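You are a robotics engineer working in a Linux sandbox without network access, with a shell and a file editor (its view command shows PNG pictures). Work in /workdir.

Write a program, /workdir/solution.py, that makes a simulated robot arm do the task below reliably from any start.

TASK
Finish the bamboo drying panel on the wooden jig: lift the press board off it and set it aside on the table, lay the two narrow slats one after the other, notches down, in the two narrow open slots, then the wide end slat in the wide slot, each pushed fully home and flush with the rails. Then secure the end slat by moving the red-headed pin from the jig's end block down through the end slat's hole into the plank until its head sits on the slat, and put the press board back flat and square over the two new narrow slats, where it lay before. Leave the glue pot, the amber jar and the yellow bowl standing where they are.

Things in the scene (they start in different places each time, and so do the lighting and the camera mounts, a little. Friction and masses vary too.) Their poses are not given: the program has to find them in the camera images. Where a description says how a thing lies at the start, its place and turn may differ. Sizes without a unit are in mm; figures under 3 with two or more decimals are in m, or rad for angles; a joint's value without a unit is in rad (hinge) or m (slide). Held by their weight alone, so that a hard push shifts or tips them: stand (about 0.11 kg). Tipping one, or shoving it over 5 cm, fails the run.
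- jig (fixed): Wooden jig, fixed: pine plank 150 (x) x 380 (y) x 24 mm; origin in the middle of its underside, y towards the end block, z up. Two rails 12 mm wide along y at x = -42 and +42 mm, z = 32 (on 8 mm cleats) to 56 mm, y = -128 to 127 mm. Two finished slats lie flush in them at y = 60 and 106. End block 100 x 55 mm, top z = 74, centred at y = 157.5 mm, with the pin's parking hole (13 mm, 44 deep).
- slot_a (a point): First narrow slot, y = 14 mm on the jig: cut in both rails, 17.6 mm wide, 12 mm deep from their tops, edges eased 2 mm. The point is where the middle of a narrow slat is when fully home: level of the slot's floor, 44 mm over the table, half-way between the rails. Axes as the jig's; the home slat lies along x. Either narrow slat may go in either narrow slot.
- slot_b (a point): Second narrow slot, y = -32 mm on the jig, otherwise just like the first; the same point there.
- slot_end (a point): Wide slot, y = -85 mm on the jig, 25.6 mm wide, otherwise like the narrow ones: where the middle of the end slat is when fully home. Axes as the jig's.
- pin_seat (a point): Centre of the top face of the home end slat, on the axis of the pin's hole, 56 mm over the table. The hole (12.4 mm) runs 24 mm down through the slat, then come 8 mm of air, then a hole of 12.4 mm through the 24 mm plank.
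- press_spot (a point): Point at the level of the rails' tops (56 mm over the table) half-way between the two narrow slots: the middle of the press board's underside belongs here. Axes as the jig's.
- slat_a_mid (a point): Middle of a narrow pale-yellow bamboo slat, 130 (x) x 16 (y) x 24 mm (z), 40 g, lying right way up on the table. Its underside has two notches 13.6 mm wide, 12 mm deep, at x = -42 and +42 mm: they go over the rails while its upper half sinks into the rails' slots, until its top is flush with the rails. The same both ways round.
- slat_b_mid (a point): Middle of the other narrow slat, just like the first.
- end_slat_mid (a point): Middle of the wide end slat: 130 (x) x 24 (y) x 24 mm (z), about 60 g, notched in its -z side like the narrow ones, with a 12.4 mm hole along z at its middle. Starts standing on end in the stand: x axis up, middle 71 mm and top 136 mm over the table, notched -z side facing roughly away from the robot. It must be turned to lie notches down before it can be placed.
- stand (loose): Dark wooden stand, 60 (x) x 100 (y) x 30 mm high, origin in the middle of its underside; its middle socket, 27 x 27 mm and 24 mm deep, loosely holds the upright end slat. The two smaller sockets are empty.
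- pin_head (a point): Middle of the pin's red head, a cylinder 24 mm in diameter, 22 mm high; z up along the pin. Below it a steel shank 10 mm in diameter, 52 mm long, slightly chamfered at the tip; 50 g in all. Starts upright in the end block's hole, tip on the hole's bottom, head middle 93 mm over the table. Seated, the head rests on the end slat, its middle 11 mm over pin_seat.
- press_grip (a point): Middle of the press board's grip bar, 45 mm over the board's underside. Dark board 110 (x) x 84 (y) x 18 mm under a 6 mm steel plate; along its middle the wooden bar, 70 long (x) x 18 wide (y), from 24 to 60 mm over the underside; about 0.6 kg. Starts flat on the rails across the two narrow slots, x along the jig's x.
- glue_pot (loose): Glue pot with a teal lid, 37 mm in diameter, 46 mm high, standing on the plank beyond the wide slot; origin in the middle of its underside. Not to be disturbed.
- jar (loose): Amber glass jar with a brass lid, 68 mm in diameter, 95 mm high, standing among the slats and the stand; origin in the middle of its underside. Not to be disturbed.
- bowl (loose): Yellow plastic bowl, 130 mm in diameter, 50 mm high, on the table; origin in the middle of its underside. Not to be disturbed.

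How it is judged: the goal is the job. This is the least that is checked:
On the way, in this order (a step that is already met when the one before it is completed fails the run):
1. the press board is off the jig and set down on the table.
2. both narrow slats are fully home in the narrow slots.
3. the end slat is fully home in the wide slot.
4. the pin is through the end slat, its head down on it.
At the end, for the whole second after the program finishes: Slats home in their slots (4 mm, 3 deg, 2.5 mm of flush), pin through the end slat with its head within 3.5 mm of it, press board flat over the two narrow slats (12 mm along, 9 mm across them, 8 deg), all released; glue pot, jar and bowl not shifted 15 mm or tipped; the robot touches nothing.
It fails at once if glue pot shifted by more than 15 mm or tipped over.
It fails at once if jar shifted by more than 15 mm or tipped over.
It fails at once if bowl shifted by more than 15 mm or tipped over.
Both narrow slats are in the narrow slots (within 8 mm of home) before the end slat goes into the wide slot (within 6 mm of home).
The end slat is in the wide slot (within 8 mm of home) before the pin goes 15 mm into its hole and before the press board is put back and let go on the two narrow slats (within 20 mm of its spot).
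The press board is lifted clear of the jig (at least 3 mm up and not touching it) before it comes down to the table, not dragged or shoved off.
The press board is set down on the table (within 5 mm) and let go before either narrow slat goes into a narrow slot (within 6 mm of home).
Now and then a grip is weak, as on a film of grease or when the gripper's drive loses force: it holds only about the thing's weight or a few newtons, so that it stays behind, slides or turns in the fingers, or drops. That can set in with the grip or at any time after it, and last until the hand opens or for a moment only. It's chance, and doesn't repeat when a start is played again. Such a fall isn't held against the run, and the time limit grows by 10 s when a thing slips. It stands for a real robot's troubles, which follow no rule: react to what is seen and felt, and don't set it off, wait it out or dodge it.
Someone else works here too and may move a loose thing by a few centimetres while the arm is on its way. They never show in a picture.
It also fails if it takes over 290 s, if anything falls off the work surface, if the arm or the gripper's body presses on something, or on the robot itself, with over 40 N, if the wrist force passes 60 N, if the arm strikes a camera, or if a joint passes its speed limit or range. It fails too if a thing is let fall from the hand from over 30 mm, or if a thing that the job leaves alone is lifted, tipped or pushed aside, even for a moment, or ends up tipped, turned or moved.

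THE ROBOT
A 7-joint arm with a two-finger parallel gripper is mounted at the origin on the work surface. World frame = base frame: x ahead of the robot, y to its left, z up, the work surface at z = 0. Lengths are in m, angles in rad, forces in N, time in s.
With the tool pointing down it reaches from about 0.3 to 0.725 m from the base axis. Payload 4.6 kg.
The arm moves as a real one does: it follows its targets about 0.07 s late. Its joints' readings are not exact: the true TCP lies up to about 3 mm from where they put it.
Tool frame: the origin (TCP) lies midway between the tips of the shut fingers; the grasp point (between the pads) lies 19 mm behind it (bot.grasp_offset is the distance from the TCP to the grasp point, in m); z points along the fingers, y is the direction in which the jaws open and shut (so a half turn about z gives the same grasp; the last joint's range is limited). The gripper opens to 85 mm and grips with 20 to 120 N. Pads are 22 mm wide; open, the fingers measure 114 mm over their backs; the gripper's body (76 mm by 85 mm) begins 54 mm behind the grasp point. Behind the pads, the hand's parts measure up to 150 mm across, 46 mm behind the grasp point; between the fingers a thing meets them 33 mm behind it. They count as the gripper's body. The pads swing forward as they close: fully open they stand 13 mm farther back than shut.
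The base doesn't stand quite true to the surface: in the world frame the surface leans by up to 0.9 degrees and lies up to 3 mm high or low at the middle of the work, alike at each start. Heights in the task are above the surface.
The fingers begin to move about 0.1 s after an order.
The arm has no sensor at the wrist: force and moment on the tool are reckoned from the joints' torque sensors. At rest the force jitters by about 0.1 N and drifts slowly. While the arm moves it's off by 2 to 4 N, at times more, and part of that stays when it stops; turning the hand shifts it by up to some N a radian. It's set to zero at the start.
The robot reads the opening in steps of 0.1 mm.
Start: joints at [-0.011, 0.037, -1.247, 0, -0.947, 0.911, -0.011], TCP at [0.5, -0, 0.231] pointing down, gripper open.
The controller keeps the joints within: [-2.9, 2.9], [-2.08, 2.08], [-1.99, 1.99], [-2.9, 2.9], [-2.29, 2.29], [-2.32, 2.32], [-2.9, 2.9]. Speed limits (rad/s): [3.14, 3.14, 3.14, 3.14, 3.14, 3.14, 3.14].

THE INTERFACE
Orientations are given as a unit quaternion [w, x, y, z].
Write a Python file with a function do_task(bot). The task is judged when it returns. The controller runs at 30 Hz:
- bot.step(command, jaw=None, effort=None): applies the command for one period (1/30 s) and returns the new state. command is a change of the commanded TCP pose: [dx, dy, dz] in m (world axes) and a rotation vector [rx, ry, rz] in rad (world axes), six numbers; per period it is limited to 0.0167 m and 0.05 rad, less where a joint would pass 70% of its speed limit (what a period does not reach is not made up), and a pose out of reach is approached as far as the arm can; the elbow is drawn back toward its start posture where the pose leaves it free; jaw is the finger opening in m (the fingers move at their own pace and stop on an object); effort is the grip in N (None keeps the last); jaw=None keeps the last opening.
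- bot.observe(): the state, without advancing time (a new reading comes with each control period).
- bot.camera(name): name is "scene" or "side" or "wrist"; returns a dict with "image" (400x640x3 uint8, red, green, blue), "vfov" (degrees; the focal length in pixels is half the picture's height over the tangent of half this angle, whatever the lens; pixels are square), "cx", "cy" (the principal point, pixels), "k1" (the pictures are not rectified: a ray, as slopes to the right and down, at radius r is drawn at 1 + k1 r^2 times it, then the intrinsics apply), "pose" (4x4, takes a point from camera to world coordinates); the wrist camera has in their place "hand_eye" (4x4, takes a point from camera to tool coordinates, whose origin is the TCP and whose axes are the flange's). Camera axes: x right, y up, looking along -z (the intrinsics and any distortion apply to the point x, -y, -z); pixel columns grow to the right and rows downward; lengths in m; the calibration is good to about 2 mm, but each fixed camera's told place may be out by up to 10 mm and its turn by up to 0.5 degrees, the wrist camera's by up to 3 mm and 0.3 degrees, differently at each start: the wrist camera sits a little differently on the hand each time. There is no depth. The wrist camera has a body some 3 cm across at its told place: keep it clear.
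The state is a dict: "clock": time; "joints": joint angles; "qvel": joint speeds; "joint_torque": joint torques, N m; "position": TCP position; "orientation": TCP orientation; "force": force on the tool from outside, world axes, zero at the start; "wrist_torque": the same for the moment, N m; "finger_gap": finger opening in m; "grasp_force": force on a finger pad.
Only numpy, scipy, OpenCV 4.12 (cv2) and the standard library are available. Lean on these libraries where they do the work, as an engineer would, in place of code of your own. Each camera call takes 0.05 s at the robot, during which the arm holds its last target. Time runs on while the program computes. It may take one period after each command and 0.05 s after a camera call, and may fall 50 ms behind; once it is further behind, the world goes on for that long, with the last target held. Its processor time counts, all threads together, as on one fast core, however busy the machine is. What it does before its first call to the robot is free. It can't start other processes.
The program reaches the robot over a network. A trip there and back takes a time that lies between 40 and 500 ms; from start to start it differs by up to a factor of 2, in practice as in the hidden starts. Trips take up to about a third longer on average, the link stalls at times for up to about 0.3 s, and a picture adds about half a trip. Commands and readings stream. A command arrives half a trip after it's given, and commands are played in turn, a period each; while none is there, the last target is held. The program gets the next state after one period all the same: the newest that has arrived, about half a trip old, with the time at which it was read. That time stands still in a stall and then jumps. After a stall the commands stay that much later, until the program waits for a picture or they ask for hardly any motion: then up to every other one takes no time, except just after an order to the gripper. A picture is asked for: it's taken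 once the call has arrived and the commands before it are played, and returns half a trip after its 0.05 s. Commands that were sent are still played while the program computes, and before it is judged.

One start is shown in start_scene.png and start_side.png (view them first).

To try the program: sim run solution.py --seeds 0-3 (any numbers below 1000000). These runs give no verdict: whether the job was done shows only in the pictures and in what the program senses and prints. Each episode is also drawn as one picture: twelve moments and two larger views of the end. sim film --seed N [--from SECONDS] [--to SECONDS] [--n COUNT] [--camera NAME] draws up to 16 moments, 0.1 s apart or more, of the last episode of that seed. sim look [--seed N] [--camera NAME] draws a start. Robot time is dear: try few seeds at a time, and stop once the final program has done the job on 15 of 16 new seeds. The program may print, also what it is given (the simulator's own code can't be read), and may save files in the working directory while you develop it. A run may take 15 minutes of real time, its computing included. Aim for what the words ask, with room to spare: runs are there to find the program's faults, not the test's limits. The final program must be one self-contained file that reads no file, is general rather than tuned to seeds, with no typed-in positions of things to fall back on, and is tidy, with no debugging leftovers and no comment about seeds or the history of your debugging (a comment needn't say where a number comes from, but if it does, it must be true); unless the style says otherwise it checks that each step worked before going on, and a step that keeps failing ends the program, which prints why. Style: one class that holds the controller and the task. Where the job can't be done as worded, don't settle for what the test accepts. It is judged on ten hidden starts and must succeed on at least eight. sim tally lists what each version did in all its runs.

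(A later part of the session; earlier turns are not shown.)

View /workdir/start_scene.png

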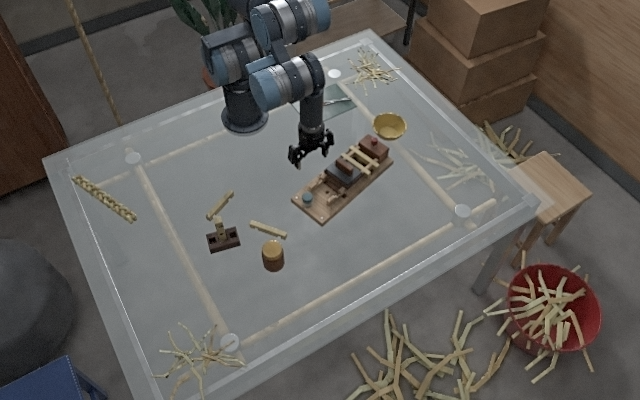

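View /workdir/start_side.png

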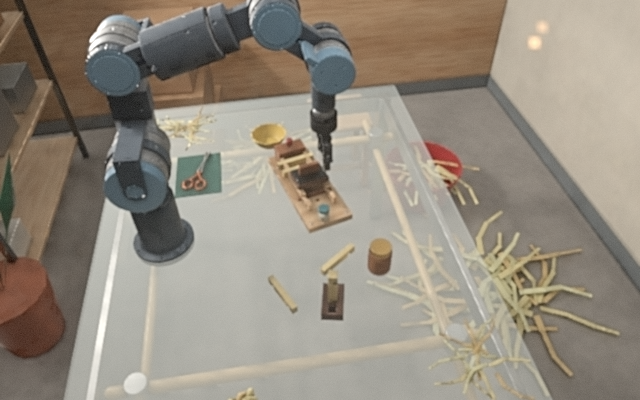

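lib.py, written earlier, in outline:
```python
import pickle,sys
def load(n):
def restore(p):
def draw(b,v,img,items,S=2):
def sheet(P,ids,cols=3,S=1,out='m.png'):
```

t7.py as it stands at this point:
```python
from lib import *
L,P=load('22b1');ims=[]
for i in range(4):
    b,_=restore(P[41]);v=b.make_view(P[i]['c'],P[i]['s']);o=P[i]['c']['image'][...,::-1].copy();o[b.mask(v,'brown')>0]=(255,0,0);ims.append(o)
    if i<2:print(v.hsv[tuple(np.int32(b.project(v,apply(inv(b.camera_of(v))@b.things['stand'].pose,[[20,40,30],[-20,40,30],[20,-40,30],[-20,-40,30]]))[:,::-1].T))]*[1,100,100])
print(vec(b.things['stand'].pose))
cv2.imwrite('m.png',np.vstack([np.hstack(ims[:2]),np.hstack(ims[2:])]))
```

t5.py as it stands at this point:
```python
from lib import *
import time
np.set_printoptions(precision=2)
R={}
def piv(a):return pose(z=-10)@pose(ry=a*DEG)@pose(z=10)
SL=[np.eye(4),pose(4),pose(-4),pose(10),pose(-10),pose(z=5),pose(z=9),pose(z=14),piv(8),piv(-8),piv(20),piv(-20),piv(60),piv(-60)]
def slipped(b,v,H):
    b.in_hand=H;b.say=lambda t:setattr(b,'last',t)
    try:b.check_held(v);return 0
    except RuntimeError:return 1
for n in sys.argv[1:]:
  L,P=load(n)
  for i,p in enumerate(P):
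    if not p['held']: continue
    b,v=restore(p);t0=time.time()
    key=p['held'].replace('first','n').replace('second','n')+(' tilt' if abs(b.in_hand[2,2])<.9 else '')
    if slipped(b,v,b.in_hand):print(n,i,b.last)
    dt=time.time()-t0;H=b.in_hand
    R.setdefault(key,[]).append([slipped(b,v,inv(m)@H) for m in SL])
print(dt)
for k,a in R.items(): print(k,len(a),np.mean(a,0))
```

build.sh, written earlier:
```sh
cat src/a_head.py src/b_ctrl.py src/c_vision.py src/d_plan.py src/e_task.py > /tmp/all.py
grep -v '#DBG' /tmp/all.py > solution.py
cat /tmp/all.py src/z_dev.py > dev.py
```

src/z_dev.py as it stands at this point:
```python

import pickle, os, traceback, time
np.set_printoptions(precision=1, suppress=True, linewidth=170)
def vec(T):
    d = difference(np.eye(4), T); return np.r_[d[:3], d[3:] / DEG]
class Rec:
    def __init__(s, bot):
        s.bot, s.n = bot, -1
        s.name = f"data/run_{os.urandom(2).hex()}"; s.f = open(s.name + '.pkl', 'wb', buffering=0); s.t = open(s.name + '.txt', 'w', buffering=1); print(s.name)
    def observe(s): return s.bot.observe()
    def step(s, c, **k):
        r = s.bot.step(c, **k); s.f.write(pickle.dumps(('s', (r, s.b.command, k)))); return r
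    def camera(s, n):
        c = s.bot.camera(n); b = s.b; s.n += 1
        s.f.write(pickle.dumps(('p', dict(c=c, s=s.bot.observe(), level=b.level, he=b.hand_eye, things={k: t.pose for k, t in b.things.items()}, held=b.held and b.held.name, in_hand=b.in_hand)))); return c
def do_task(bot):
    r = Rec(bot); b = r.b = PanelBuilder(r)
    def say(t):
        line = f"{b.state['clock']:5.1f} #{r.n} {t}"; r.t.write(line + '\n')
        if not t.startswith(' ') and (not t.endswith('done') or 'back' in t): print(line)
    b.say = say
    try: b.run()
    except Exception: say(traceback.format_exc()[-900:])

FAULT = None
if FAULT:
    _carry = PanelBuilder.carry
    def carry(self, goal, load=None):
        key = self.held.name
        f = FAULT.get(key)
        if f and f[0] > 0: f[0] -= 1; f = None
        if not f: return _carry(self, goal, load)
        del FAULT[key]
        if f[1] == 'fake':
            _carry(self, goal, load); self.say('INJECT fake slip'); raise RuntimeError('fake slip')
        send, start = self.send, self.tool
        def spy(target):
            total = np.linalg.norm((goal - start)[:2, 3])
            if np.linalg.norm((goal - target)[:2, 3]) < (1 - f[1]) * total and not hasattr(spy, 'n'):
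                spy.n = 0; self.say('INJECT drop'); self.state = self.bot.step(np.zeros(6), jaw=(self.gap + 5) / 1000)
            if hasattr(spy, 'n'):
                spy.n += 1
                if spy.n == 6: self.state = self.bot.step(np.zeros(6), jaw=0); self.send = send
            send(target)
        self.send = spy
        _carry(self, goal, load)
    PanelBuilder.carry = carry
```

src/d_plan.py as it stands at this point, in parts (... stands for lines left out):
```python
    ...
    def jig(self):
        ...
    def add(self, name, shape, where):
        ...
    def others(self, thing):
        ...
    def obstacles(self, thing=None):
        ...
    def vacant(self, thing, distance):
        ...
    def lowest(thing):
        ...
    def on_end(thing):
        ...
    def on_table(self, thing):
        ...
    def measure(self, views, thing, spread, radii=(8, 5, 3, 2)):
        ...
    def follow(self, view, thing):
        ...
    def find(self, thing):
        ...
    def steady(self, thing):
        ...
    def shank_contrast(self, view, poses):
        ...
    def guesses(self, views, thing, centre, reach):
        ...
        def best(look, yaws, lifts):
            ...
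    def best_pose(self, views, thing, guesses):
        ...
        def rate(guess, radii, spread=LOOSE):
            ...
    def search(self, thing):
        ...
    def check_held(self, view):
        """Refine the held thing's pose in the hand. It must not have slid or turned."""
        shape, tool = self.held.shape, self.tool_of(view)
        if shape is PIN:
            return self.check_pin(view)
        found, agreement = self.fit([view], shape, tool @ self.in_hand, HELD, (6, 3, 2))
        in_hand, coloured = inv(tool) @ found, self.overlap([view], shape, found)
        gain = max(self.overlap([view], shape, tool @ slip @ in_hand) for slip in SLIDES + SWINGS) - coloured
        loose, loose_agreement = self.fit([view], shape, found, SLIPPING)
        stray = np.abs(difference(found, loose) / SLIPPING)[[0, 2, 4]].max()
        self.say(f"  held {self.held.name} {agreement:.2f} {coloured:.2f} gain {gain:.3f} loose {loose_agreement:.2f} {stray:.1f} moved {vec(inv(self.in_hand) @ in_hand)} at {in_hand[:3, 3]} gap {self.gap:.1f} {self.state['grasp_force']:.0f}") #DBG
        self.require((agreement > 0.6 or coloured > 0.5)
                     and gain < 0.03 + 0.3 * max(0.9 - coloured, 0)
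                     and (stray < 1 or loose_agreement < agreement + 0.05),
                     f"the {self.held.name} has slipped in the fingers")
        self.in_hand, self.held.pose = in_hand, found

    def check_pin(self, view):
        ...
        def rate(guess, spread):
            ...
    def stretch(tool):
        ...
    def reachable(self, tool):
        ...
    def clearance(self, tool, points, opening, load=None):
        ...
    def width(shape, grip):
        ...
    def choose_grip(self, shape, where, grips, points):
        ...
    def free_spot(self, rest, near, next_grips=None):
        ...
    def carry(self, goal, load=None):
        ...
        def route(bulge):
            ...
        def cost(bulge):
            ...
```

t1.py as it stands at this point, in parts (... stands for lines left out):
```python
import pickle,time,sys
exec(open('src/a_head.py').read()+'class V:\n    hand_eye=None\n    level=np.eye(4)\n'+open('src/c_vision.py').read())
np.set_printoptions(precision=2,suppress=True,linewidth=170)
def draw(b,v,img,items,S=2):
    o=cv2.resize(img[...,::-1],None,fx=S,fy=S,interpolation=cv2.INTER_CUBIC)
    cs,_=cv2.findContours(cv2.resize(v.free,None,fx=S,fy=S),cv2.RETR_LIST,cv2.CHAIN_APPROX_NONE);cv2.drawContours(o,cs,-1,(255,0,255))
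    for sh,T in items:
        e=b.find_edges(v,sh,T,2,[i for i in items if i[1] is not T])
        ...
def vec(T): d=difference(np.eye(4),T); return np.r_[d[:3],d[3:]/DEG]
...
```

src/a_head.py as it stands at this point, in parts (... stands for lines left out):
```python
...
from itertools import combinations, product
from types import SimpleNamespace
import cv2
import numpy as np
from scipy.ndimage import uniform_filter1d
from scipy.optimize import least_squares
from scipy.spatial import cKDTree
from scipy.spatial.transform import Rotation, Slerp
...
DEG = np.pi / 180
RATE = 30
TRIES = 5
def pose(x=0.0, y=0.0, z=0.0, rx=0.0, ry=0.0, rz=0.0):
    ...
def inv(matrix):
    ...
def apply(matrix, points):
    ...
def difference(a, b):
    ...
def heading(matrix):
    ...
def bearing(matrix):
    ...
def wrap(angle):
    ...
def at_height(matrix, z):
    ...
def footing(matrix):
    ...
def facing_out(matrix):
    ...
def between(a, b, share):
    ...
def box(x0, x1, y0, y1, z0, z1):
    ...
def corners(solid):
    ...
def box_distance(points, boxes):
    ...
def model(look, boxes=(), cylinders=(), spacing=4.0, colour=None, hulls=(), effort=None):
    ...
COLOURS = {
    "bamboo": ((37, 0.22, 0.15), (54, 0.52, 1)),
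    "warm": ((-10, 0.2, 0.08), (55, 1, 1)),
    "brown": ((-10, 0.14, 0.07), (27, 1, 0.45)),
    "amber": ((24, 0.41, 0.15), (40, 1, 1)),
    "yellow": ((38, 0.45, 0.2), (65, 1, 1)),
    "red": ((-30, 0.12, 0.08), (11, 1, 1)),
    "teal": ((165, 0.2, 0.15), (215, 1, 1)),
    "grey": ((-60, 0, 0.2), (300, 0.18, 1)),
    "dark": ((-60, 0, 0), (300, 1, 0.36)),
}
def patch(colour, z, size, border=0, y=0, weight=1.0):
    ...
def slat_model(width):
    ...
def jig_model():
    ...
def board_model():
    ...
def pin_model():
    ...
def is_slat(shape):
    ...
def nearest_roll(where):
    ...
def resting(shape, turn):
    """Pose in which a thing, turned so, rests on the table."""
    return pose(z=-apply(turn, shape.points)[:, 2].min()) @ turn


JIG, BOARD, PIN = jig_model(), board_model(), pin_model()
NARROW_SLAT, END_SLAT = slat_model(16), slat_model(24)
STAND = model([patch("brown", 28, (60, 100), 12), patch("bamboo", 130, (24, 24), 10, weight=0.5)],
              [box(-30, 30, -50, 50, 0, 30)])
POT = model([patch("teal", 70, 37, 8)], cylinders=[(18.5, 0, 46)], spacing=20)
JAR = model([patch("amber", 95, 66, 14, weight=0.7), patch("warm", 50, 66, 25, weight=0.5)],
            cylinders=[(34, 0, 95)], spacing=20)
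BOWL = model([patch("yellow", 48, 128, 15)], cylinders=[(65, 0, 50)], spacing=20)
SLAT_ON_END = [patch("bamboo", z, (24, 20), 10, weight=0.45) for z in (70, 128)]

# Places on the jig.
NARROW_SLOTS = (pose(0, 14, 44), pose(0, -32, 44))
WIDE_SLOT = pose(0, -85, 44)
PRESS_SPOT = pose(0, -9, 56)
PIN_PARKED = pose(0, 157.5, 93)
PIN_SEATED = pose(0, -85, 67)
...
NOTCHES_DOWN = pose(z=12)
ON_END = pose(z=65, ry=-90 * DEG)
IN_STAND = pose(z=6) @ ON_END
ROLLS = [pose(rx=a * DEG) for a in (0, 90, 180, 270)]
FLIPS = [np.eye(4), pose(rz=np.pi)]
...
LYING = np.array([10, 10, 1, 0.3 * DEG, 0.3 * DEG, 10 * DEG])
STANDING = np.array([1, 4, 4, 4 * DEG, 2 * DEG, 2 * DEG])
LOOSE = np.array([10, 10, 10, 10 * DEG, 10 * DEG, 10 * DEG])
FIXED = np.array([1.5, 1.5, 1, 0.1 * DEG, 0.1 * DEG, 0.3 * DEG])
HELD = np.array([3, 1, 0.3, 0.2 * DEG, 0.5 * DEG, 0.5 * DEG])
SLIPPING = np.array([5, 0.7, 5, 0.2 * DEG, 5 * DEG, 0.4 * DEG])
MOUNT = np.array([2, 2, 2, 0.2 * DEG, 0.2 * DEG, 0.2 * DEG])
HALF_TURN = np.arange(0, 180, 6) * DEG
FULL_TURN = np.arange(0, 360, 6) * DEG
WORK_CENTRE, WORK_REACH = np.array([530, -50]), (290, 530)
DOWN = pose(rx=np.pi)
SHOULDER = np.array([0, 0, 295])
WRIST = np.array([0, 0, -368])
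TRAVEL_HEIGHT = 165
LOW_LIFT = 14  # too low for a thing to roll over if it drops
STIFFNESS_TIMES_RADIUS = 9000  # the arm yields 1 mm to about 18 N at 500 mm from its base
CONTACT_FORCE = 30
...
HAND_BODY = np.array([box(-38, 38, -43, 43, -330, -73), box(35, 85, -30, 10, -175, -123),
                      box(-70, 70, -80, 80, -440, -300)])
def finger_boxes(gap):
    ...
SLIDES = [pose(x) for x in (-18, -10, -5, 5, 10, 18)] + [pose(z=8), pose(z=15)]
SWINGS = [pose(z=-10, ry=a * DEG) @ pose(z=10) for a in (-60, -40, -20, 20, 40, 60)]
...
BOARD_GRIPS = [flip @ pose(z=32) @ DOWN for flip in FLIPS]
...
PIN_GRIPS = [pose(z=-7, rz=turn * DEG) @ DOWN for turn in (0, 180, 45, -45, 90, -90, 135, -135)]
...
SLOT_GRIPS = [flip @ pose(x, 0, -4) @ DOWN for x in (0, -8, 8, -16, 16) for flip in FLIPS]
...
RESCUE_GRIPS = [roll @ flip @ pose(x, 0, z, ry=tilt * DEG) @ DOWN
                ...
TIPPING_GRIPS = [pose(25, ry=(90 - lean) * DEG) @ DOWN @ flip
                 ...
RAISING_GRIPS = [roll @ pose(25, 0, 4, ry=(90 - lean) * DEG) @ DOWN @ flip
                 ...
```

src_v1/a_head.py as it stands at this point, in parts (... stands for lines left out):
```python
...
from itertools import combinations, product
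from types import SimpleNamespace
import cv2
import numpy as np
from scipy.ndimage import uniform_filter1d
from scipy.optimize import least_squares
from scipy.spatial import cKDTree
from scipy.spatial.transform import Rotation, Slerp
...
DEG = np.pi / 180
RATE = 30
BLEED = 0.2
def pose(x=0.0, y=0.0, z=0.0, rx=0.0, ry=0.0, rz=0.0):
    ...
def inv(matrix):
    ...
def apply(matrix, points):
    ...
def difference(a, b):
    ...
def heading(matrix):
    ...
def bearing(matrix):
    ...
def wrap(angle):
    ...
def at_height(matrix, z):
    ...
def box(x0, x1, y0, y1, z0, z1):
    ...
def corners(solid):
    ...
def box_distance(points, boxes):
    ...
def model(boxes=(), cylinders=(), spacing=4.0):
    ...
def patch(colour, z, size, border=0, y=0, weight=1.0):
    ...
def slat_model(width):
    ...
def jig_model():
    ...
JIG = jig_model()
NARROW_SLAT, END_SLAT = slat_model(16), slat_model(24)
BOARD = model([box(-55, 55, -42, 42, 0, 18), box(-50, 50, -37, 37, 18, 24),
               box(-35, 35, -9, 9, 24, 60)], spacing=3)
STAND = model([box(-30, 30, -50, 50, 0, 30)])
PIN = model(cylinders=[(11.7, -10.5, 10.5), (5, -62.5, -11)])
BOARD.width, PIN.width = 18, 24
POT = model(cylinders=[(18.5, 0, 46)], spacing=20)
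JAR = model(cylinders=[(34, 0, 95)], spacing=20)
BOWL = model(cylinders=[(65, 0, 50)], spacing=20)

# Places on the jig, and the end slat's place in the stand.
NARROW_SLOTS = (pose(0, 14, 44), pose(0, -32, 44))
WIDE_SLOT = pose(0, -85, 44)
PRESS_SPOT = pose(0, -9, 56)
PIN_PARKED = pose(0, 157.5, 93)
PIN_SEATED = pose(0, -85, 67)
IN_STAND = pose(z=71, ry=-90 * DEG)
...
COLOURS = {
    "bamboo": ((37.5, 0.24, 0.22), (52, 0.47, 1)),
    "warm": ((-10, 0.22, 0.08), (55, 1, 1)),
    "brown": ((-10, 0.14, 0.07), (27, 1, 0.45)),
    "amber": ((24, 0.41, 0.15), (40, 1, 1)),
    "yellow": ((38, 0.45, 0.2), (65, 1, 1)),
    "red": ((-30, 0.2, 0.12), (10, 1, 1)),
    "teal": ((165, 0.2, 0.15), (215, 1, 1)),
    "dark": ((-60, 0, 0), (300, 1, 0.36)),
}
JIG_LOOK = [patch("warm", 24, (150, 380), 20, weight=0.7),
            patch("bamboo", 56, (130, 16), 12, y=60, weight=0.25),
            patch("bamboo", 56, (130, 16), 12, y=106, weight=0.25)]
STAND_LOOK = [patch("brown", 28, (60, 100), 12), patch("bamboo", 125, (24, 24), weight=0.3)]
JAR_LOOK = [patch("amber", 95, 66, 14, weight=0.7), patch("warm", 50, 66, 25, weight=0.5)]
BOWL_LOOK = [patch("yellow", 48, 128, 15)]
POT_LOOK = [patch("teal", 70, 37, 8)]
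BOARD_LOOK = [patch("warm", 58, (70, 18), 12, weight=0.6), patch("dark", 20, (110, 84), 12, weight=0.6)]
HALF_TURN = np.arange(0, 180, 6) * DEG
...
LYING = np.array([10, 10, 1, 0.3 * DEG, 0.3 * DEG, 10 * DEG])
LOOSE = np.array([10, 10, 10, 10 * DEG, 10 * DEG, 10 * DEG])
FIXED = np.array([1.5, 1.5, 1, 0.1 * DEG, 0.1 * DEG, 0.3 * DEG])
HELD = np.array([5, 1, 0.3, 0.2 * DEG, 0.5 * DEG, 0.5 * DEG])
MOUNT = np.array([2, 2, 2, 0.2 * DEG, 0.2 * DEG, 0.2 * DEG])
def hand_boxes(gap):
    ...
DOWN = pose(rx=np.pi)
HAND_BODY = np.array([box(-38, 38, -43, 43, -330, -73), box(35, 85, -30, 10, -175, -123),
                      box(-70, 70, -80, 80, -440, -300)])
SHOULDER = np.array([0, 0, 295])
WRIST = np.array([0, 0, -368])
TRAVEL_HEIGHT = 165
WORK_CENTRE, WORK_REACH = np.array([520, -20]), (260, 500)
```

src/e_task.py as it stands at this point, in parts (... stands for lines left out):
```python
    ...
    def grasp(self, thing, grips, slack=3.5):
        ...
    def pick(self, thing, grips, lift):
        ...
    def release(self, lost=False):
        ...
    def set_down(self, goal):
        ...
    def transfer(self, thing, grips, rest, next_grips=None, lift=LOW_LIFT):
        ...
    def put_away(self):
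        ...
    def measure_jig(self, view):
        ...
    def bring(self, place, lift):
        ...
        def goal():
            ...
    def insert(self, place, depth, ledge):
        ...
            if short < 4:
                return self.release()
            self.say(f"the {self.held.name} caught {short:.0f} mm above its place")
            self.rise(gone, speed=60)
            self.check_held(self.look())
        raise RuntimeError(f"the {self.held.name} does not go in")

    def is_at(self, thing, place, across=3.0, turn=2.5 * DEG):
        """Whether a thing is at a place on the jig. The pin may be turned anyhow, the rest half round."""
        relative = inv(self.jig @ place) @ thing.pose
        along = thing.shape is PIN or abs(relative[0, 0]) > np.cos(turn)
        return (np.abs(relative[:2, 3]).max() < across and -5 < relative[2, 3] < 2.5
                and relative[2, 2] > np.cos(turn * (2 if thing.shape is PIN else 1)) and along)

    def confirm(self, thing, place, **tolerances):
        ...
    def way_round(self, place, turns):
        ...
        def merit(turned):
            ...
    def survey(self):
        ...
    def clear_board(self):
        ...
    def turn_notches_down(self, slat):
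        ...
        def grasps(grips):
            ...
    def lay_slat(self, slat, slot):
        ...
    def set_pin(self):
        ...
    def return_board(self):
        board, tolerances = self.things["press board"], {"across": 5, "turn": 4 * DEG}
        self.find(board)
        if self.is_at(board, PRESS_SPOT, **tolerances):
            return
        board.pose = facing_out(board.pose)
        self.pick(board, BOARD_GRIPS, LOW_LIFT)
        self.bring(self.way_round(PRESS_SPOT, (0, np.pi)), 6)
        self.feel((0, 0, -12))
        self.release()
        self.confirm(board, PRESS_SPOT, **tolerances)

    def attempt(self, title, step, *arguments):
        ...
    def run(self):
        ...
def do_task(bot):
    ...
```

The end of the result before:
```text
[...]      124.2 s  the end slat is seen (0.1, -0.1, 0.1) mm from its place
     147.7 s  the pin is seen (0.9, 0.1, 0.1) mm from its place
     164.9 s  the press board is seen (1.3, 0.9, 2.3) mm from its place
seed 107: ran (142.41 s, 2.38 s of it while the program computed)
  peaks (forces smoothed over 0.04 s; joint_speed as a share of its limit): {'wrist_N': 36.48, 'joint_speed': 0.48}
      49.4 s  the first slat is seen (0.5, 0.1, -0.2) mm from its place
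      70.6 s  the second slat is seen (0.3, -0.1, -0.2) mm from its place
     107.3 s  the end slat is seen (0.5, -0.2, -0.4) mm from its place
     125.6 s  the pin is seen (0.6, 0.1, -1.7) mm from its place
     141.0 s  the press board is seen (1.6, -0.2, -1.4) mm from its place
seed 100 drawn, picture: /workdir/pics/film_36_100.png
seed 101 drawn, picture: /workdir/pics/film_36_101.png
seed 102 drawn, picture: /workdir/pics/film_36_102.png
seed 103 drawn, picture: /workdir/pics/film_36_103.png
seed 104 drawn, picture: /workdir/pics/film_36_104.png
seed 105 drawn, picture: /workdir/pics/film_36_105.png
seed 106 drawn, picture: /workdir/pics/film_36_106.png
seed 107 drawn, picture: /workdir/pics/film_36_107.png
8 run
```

```bash
cd /workdir; sed 's/^FAULT = None/FAULT = None\ndef _stop(self): raise SystemExit\nPanelBuilder.put_away = _stop\nPanelBuilder.run = lambda s: (s.survey(), s.find(s.things["end slat"]), s.turn_notches_down(s.things["end slat"]))/' dev.py > f1.py; sim run f1.py --seeds 100,102,104 | grep -E 'seed|data'; for f in $(ls -t data/*.txt | head -3); do echo $f; grep -E 'held|carry|grip' $f; done; sim film --seed 103 --from 53 --to 80 --n 12 --camera side
```

```text
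seed 100: ran (30.12 s, 1.27 s of it while the program computed)
    data/run_60fa
seed 102: ran (29.95 s, 1.23 s of it while the program computed)
    data/run_043c
seed 104: ran (31.31 s, 1.27 s of it while the program computed)
    data/run_e23d
seed 100 drawn, picture: /workdir/pics/film_39_100.png
seed 102 drawn, picture: /workdir/pics/film_39_102.png
seed 104 drawn, picture: /workdir/pics/film_39_104.png
data/run_e23d.txt
 17.8 #7   grip [ 25.    0.    0.  166.3   0.  -68.9] open 50 standoff -49 room 50
 25.7 #10   held end slat 0.97 0.78 gain -0.068 loose 0.98 0.1 moved [ 1.   0.5 -0.1 -0.   0.1  0.1] at [-16.9  -0.5  17.1] gap 23.2 32
 25.7 #10   carry at 135 to [ 503.8 -397.8   12.2  -56.9  125.    23.5]
 29.9 #11   held end slat 0.97 0.41 gain 0.228 loose 0.97 0.1 moved [ 0.3 -0.1 -0.1 -0.  -0.1  0.2] at [-16.6  -0.5  17. ] gap 23.2 32
    self.check_held(self.look())
  File "/workdir/f1.py", line 825, in check_held
                 f"the {self.held.name} has slipped in the fingers")
data/run_60fa.txt
 17.9 #7   grip [ 25.    0.    0.  166.3   0.  -68.9] open 50 standoff -49 room 44
 25.5 #10   held end slat 1.00 0.84 gain -0.058 loose 1.00 0.1 moved [ 0.3  0.7 -0.1  0.  -0.  -0. ] at [-17.5  -0.7  17.5] gap 23.2 32
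 25.5 #10   carry at 133 to [ 464.6  -62.8   12.1 -164.5    7.    68.1]
 28.7 #11   held end slat 0.92 0.39 gain 0.267 loose 1.00 0.1 moved [ 0.6  0.  -0.1  0.   0.   0.1] at [-17.   -0.7  17.2] gap 23.2 32
    self.check_held(self.look())
  File "/workdir/f1.py", line 825, in check_held
                 f"the {self.held.name} has slipped in the fingers")
data/run_043c.txt
 17.9 #7   grip [ 25.    0.    0.  166.3   0.  -68.9] open 50 standoff -49 room 50
 25.6 #10   held end slat 0.95 0.70 gain 0.015 loose 0.98 0.2 moved [ 0.1  0.6 -0.   0.  -0.  -0. ] at [-17.6  -0.6  17.6] gap 23.4 33
 25.6 #10   carry at 135 to [ 324.  -406.8   12.  -160.1   20.4   66.3]
 28.6 #11   held end slat 0.92 0.45 gain 0.168 loose 0.97 0.1 moved [ 1.7  0.  -0.   0.  -0.3 -0.1] at [-16.4  -0.6  16.4] gap 23.4 33
    self.check_held(self.look())
  File "/workdir/f1.py", line 825, in check_held
                 f"the {self.held.name} has slipped in the fingers")
picture: /workdir/pics/part_1_103.png
```

```bash
cd /workdir; cat > t7.py <<'E'
from lib import *
ims=[]
for n in 'e23d 60fa 043c'.split():
    p=load(n)[1][11];b,v=restore(p);o=p['c']['image'][...,::-1].copy();o2=o.copy();o2[b.mask(v,'bamboo')>0]=(255,0,0);ims.append(cv2.resize(np.vstack([o[160:320,260:420],o2[160:320,260:420]]),None,fx=3,fy=3));print(v.hsv[[205,215,235,260],350]*[1,100,100])
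cv2.imwrite('m.png',np.hstack(ims))
E
python3 t7.py
```

View /workdir/m.png

View /workdir/pics/part_1_103.png

```text
[[33.2 34.8 32.6]
 [32.5 35.8 32.8]
 [31.7 36.9 31.4]
 [39.1 33.5 47.1]]
[[33.9 33.4 33.2]
 [33.7 35.7 33.8]
 [34.5 36.9 33. ]
 [40.6 25.5 32.9]]
[[36.5 44.5 36.3]
 [36.2 42.1 39.6]
 [35.  45.8 33.7]
 [40.7 34.1 57.5]]
```

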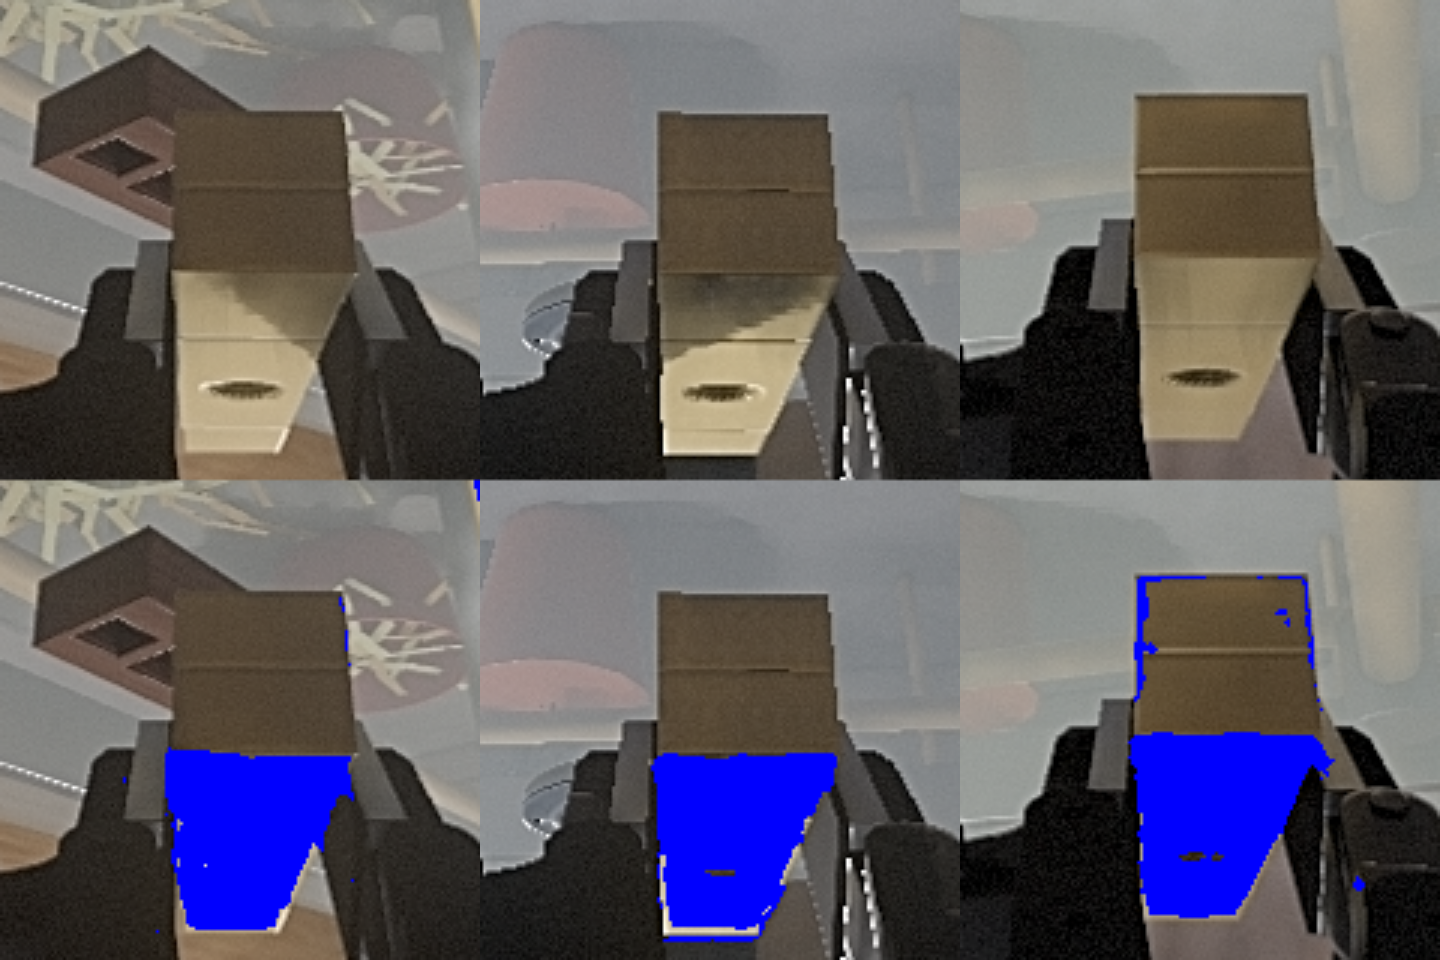

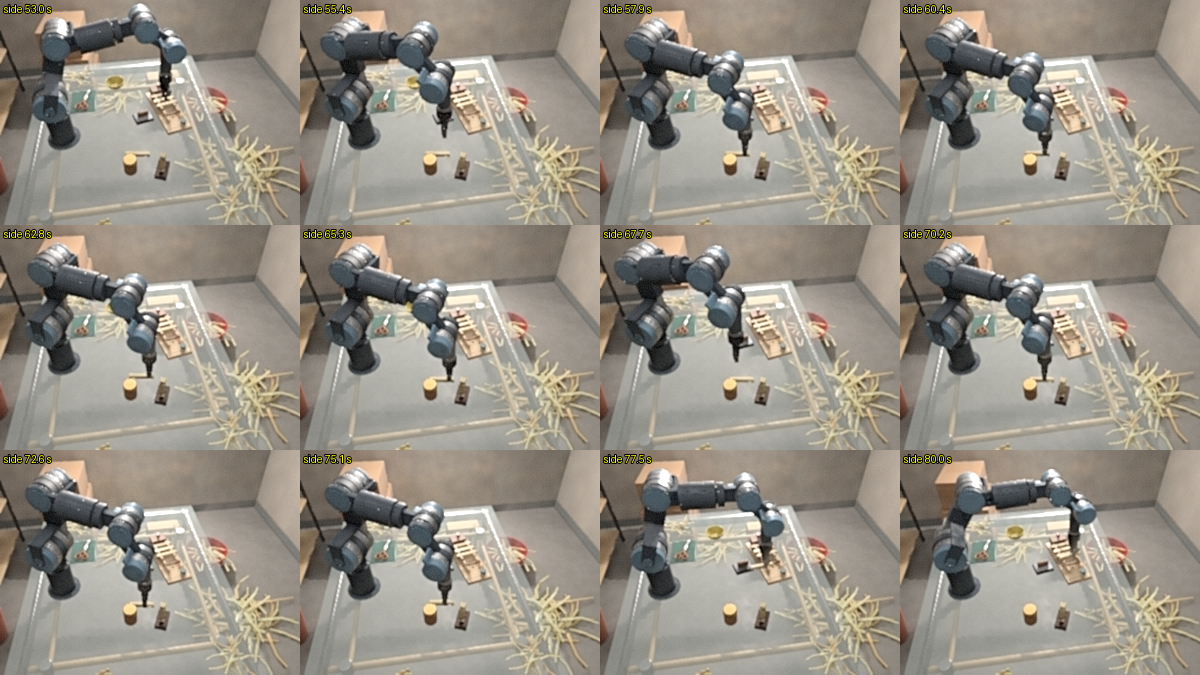

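```bash
cd /workdir; python3 - <<'E'
s=open('src/d_plan.py').read()
s=s.replace('''        self.require((agreement > 0.6 or coloured > 0.5)
                     and gain < 0.03 + 0.3 * max(0.9 - coloured, 0)
''','''        # Held aslant, a slat shows its end: that loses its colour in shade, but its edges tell all.
        end_fits = is_slat(shape) and abs(in_hand[2, 0]) > 0.4 and agreement > 0.75
        self.require((agreement > 0.6 or coloured > 0.5)
                     and (end_fits or gain < 0.03 + 0.3 * max(0.9 - coloured, 0))
''')
open('src/d_plan.py','w').write(s)
s=open('src/a_head.py').read()
s=s.replace('POT = model([patch("teal", 70, 37, 8)], cylinders=[(18.5, 0, 46)]','# These are only kept clear of, so their models are a little larger than they are.\nPOT = model([patch("teal", 70, 37, 8)], cylinders=[(20, 0, 47)]').replace("[(34, 0, 95)]","[(38, 0, 97)]").replace("[(65, 0, 50)]","[(69, 0, 52)]")
open('src/a_head.py','w').write(s)
s=open('src/e_task.py').read()
s=s.replace("across=3.0, turn","across=3.0, high=2.5, turn").replace("-5 < relative[2, 3] < 2.5","-6 < relative[2, 3] < high").replace('{"across": 5, "turn"','{"across": 5, "high": 5, "turn"')
open('src/e_task.py','w').write(s)
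E
sh build.sh; sed -i 's/^    if not p\[.held.\]: continue/    if not p["held"] or np.allclose(p["in_hand"],np.eye(4)) or p["held"]=="pin": continue/' t5.py; python3 t5.py e23d 60fa 043c 2c04 320f 0045 c350 22b1 | cut -c1-170
```

```text
0.03251957893371582
end slat tilt 17 [0.   0.59 0.29 0.88 1.   0.29 0.65 1.   1.   0.88 1.   1.   1.   1.  ]
press board 22 [0.   0.73 0.91 1.   1.   0.27 0.77 1.   0.95 0.95 0.82 0.82 1.   1.  ]
n slat 32 [0.   0.41 0.69 1.   1.   0.12 0.81 0.97 0.62 0.56 0.97 0.88 1.   1.  ]
end slat 12 [0.   0.42 0.58 1.   1.   0.25 1.   1.   0.25 1.   1.   1.   1.   1.  ]
n slat tilt 4 [0.   1.   0.5  1.   1.   0.25 0.75 1.   0.   0.75 0.75 1.   1.   1.  ]
```

```bash
cd /workdir; sim run solution.py --seeds 200-215 > final.txt; grep -E -v 'printed|drawn|is seen|: done' final.txt | sed 's/peaks (forces smoothed over 0.04 s; joint_speed as a share of its limit)//'; grep -c 'board back: done' final.txt; python3 - <<'E'
import re,numpy as np
d={}
for n,*v in re.findall(r'the (\w+ ?\w*) is seen \((.*), (.*), (.*)\) mm',open('final.txt').read()):d.setdefault(n,[]).append(list(map(float,v)))
for k,a in d.items():print(k,len(a),np.min(a,0),np.max(a,0))
E
```

```text
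seed 200: ran (138.61 s, 2.3 s of it while the program computed)
  : {'wrist_N': 27.65, 'joint_speed': 0.58}
seed 201: ran (160.81 s, 3.37 s of it while the program computed)
  : {'wrist_N': 27.63, 'joint_speed': 0.54}
     139.1 s  put the press board back: the press board left the fingers
     140.2 s  searching for the press board
seed 202: ran (173.47 s, 2.73 s of it while the program computed)
  : {'wrist_N': 24.91, 'joint_speed': 0.69}
     116.7 s  lay the end slat: the end slat has slipped in the fingers
seed 203: ran (188.84 s, 3.65 s of it while the program computed)
  : {'wrist_N': 38.94, 'joint_speed': 0.47}; upsets: ['slat_a was moved 23 mm at 30.8 s']
      43.0 s  lay the first slat: the first slat has slipped in the fingers
      58.6 s  searching for the first slat
seed 204: ran (152.82 s, 2.51 s of it while the program computed)
  : {'wrist_N': 30.66, 'joint_speed': 0.51}
seed 205: ran (202.45 s, 3.17 s of it while the program computed)
  : {'wrist_N': 25.39, 'joint_speed': 0.47}; upsets: ['slat_a was moved 21 mm at 36.3 s']
     119.0 s  lay the end slat: the end slat has slipped in the fingers
     133.5 s  searching for the end slat
seed 206: ran (173.9 s, 3.27 s of it while the program computed)
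  : {'wrist_N': 31.38, 'joint_speed': 0.52}; upsets: ['slat_a was moved 22 mm at 29.5 s']
     153.0 s  put the press board back: the press board left the fingers
     153.9 s  searching for the press board
seed 207: ran (203.82 s, 5.83 s of it while the program computed)
  : {'wrist_N': 23.75, 'joint_speed': 0.55}; upsets: ['slat_a was moved 16 mm at 31.2 s']
      90.5 s  lay the end slat: the grip on the end slat is weak
      91.4 s  searching for the end slat
     124.6 s  lay the end slat: the end slat has slipped in the fingers
     135.7 s  searching for the end slat
     150.4 s  lay the end slat: the end slat has slipped in the fingers
     161.4 s  searching for the end slat
     176.2 s  lay the end slat: the end slat has slipped in the fingers
     187.4 s  searching for the end slat
     202.5 s  lay the end slat: the end slat has slipped in the fingers
     202.5 s  stopped: could not lay the end slat in 5 tries, because the end slat has slipped in the fingers
seed 208: ran (157.29 s, 2.22 s of it while the program computed)
  : {'wrist_N': 27.14, 'joint_speed': 0.52}
seed 209: ran (201.75 s, 2.37 s of it while the program computed)
  : {'wrist_N': 28.96, 'joint_speed': 0.48}
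      71.9 s  lay the second slat: the second slat has slipped in the fingers
      83.1 s  lay the second slat: the second slat has slipped in the fingers
seed 210: ran (158.94 s, 2.56 s of it while the program computed)
  : {'wrist_N': 29.56, 'joint_speed': 0.47}; upsets: ['slat_a was moved 23 mm at 33.0 s']
seed 211: ran (167.1 s, 2.41 s of it while the program computed)
  : {'wrist_N': 35.55, 'joint_speed': 0.61}; upsets: ['slat_a was moved 22 mm at 33.3 s']
seed 212: ran (164.45 s, 2.37 s of it while the program computed)
  : {'wrist_N': 29.72, 'joint_speed': 0.66}
seed 213: ran (219.93 s, 3.73 s of it while the program computed)
  : {'wrist_N': 57.55, 'joint_speed': 0.6}
      53.3 s  the first slat caught 6 mm above its place
      54.3 s  lay the first slat: the first slat has slipped in the fingers
      69.4 s  searching for the first slat
      87.3 s  lay the first slat: the grip on the first slat is weak
seed 214: ran (150.57 s, 2.64 s of it while the program computed)
  : {'wrist_N': 29.54, 'joint_speed': 0.49}; upsets: ['slat_a was moved 24 mm at 31.4 s']
seed 215: ran (155.01 s, 2.17 s of it while the program computed)
  : {'wrist_N': 27.33, 'joint_speed': 0.69}; upsets: ['slat_a was moved 25 mm at 31.0 s']
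16 run
15
first slat 16 [ 0.  -0.5 -1.6] [ 0.8  0.5 -0.1]
second slat 16 [-0.4 -0.6 -1.7] [0.7 0.5 0.1]
end slat 15 [ 0.1 -0.7 -1. ] [0.8 0.5 1.4]
pin 15 [ 0.1  0.3 -3.6] [ 0.9  1.2 -0.2]
press board 15 [ 0.2 -0.6 -2.5] [2.3 0.3 1.6]
```

```bash
cd /workdir; python3 - <<'E'
import cv2,glob,numpy as np
ims=[]
for s in range(200,216):
    im=cv2.imread(glob.glob(f'pics/film_*_{s}.png')[0]);w=cv2.resize(im[675:,:600],(480,360));cv2.putText(w,str(s),(400,30),0,.9,(0,0,255),2);ims.append(w)
cv2.imwrite('m.png',np.vstack([np.hstack(ims[i:i+4]) for i in range(0,16,4)]))
E
sim film --seed 207 --from 143 --to 160 --n 12 --camera wrist; sim film --seed 213 --from 49 --to 70 --n 16 --camera wrist; sim tally | tail -8
```

View /workdir/m.png

```text
picture: /workdir/pics/part_2_207.png
picture: /workdir/pics/part_3_213.png
version 8, f2.py: 2 runs, on seeds 11-12; peak wrist force 29 N, highest fall 80 mm, largest shift of a thing to be left alone 0 mm
version 9, f1.py: 2 runs, on seeds 9-10; peak wrist force 30 N, highest fall 31 mm, largest shift of a thing to be left alone 0 mm
version 10, f2.py: 1 runs, on seeds 12; peak wrist force 25 N, highest fall 42 mm, largest shift of a thing to be left alone 0 mm
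version 11, f3.py: 1 runs, on seeds 13; peak wrist force 27 N, highest fall 29 mm, largest shift of a thing to be left alone 0 mm
version 12, f1.py: 1 runs, on seeds 11; peak wrist force 26 N, highest fall 80 mm, largest shift of a thing to be left alone 0 mm
version 13, solution.py: 8 runs, on seeds 100-107; peak wrist force 38 N, highest fall 14 mm, largest shift of a thing to be left alone 0 mm
version 14, f1.py: 3 runs, on seeds 100,102,104; peak wrist force 3 N, highest fall 0 mm, largest shift of a thing to be left alone 0 mm
version 15, solution.py as it stands: 16 runs, on seeds 200-215; peak wrist force 58 N, highest fall 27 mm, largest shift of a thing to be left alone 2 mm
```

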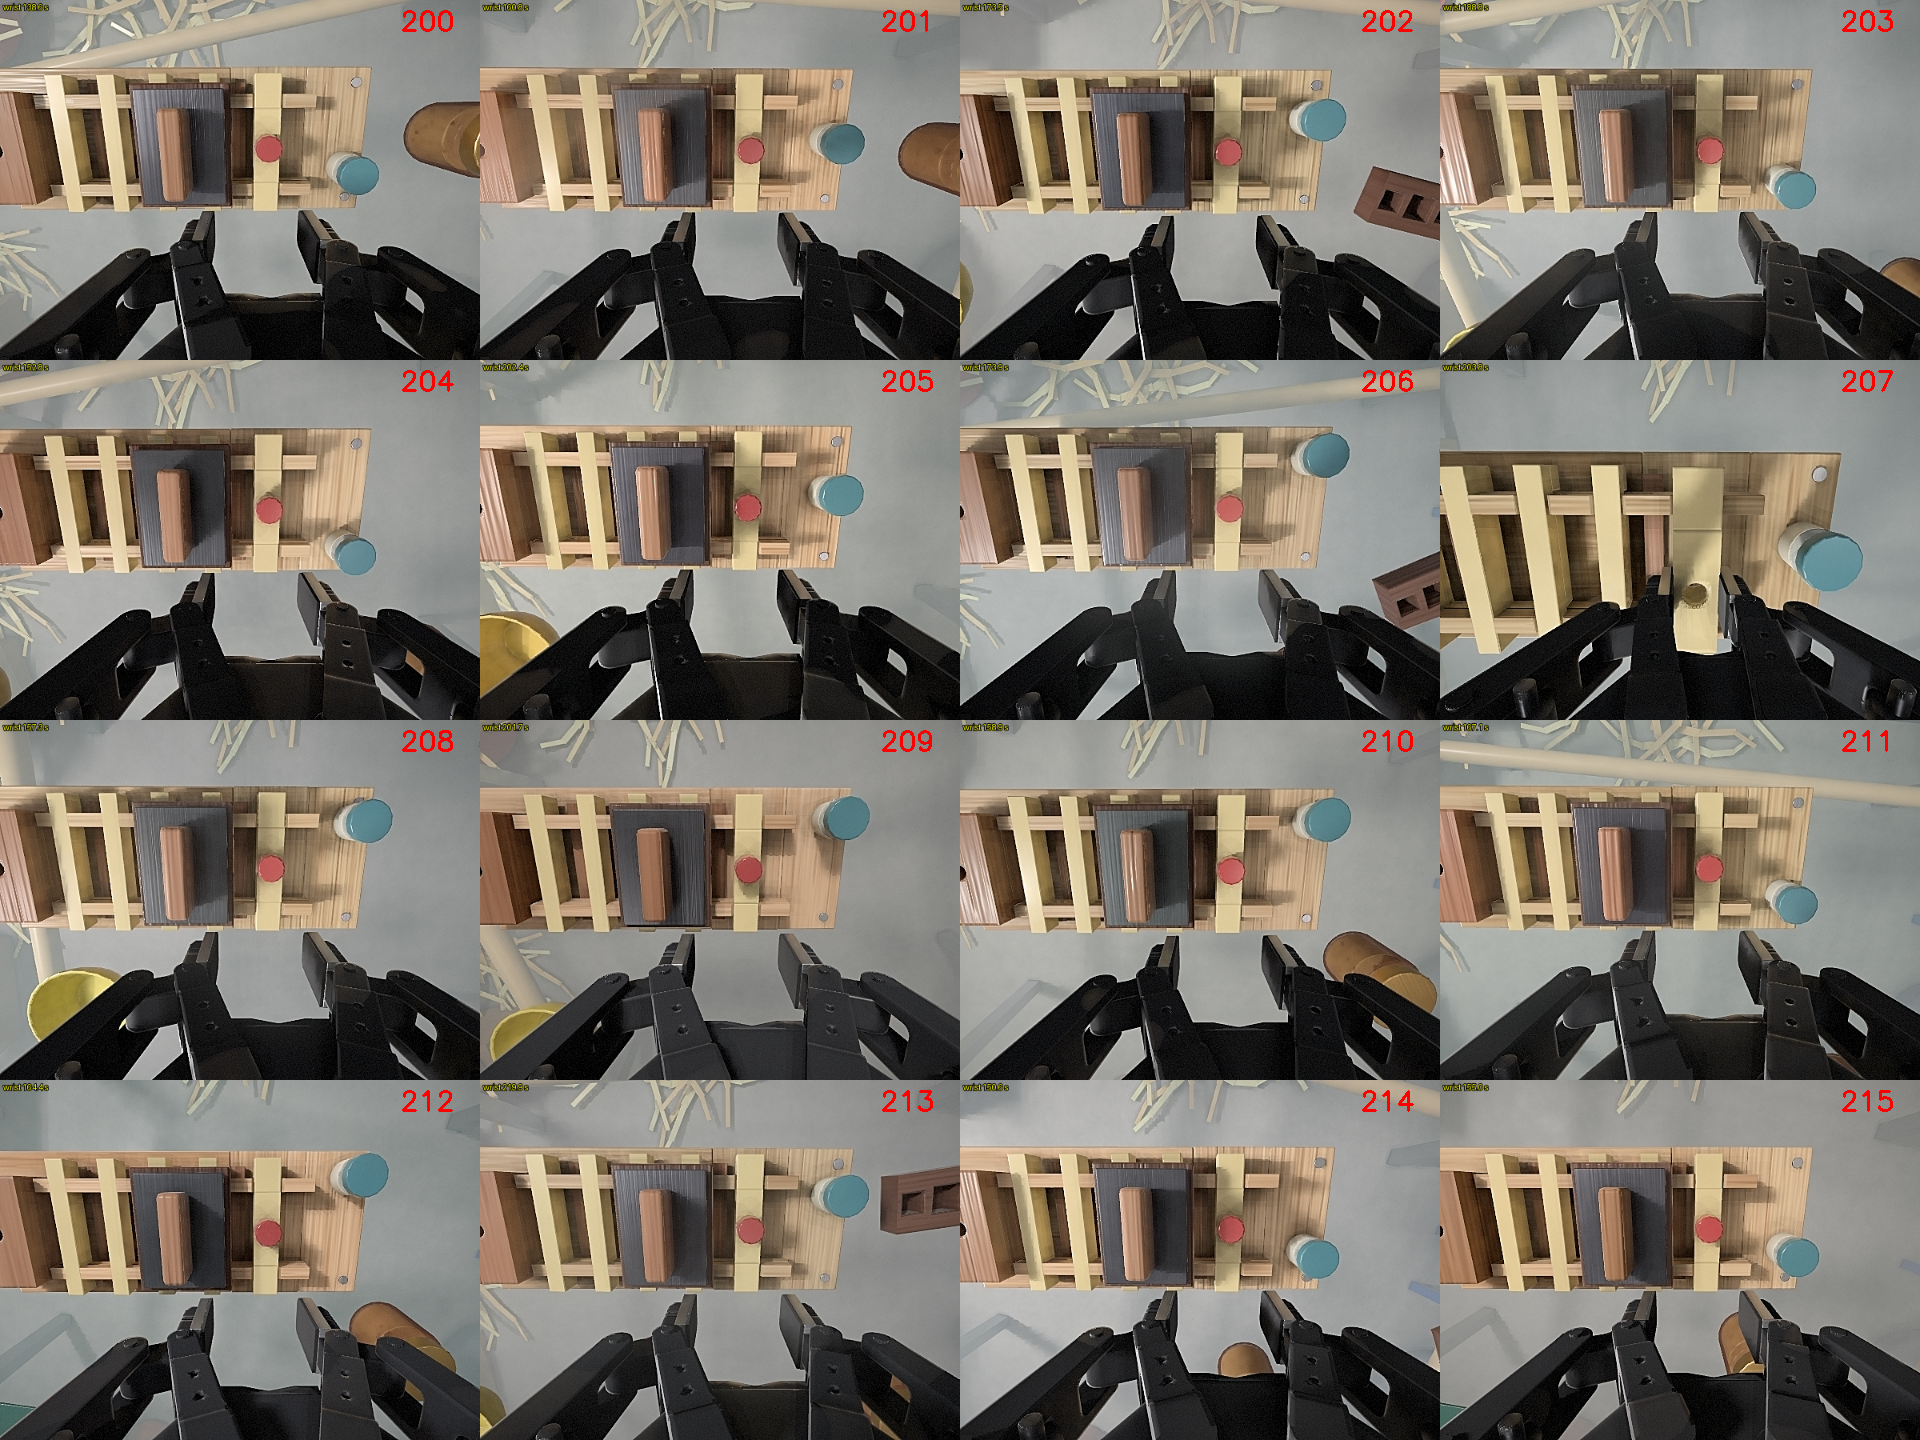

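View /workdir/pics/part_3_213.png

```bash
cd /workdir; sim tally; sim tally --help; grep -A14 'seed 213: ran' final.txt; sim film --seed 205 --from 108 --to 134 --n 16 --camera wrist;  sim film --seed 203 --from 36 --to 60 --n 16 --camera wrist
```

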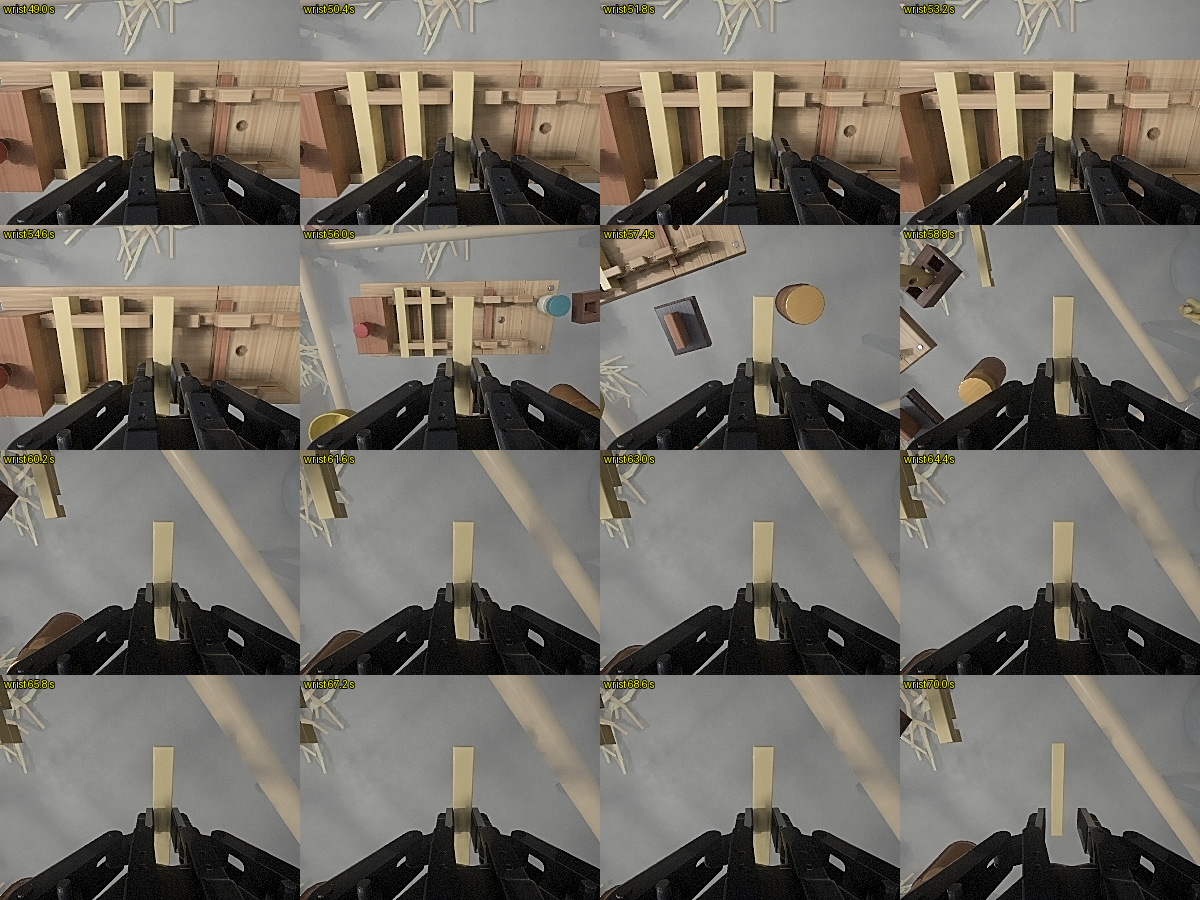

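```text
versions 1-3: 8 runs
version 4, dev.py: 1 runs, on seeds 0; peak wrist force 24 N, highest fall 0 mm, largest shift of a thing to be left alone 0 mm
version 5, dev.py: 7 runs, on seeds 0-6; peak wrist force 33 N, highest fall 0 mm, largest shift of a thing to be left alone 0 mm
version 6, dev.py: 4 runs, on seeds 1,3,6-7; peak wrist force 57 N, highest fall 0 mm, largest shift of a thing to be left alone 0 mm
version 7, f1.py: 1 runs, on seeds 8; peak wrist force 32 N, highest fall 40 mm, largest shift of a thing to be left alone 0 mm
version 8, f2.py: 2 runs, on seeds 11-12; peak wrist force 29 N, highest fall 80 mm, largest shift of a thing to be left alone 0 mm
version 9, f1.py: 2 runs, on seeds 9-10; peak wrist force 30 N, highest fall 31 mm, largest shift of a thing to be left alone 0 mm
version 10, f2.py: 1 runs, on seeds 12; peak wrist force 25 N, highest fall 42 mm, largest shift of a thing to be left alone 0 mm
version 11, f3.py: 1 runs, on seeds 13; peak wrist force 27 N, highest fall 29 mm, largest shift of a thing to be left alone 0 mm
version 12, f1.py: 1 runs, on seeds 11; peak wrist force 26 N, highest fall 80 mm, largest shift of a thing to be left alone 0 mm
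version 13, solution.py: 8 runs, on seeds 100-107; peak wrist force 38 N, highest fall 14 mm, largest shift of a thing to be left alone 0 mm
version 14, f1.py: 3 runs, on seeds 100,102,104; peak wrist force 3 N, highest fall 0 mm, largest shift of a thing to be left alone 0 mm
version 15, solution.py as it stands: 16 runs, on seeds 200-215; peak wrist force 58 N, highest fall 27 mm, largest shift of a thing to be left alone 2 mm
usage: sim tally [-h] [program]

positional arguments:
  program

options:
  -h, --help  show this help message and exit
seed 213: ran (219.93 s, 3.73 s of it while the program computed)
  peaks (forces smoothed over 0.04 s; joint_speed as a share of its limit): {'wrist_N': 57.55, 'joint_speed': 0.6}
  printed:
      15.8 s  survey the table: done
      32.0 s  set the press board aside: done
      53.3 s  the first slat caught 6 mm above its place
      54.3 s  lay the first slat: the first slat has slipped in the fingers
      69.4 s  searching for the first slat
      87.3 s  lay the first slat: the grip on the first slat is weak
     112.0 s  the first slat is seen (0.5, 0.3, -0.9) mm from its place
     112.0 s  lay the first slat: done
     136.4 s  the second slat is seen (0.2, -0.0, -0.2) mm from its place
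     136.4 s  lay the second slat: done
     178.2 s  the end slat is seen (0.8, -0.1, 0.1) mm from its place
     178.2 s  lay the end slat: done
picture: /workdir/pics/part_4_205.png
picture: /workdir/pics/part_5_203.png
```

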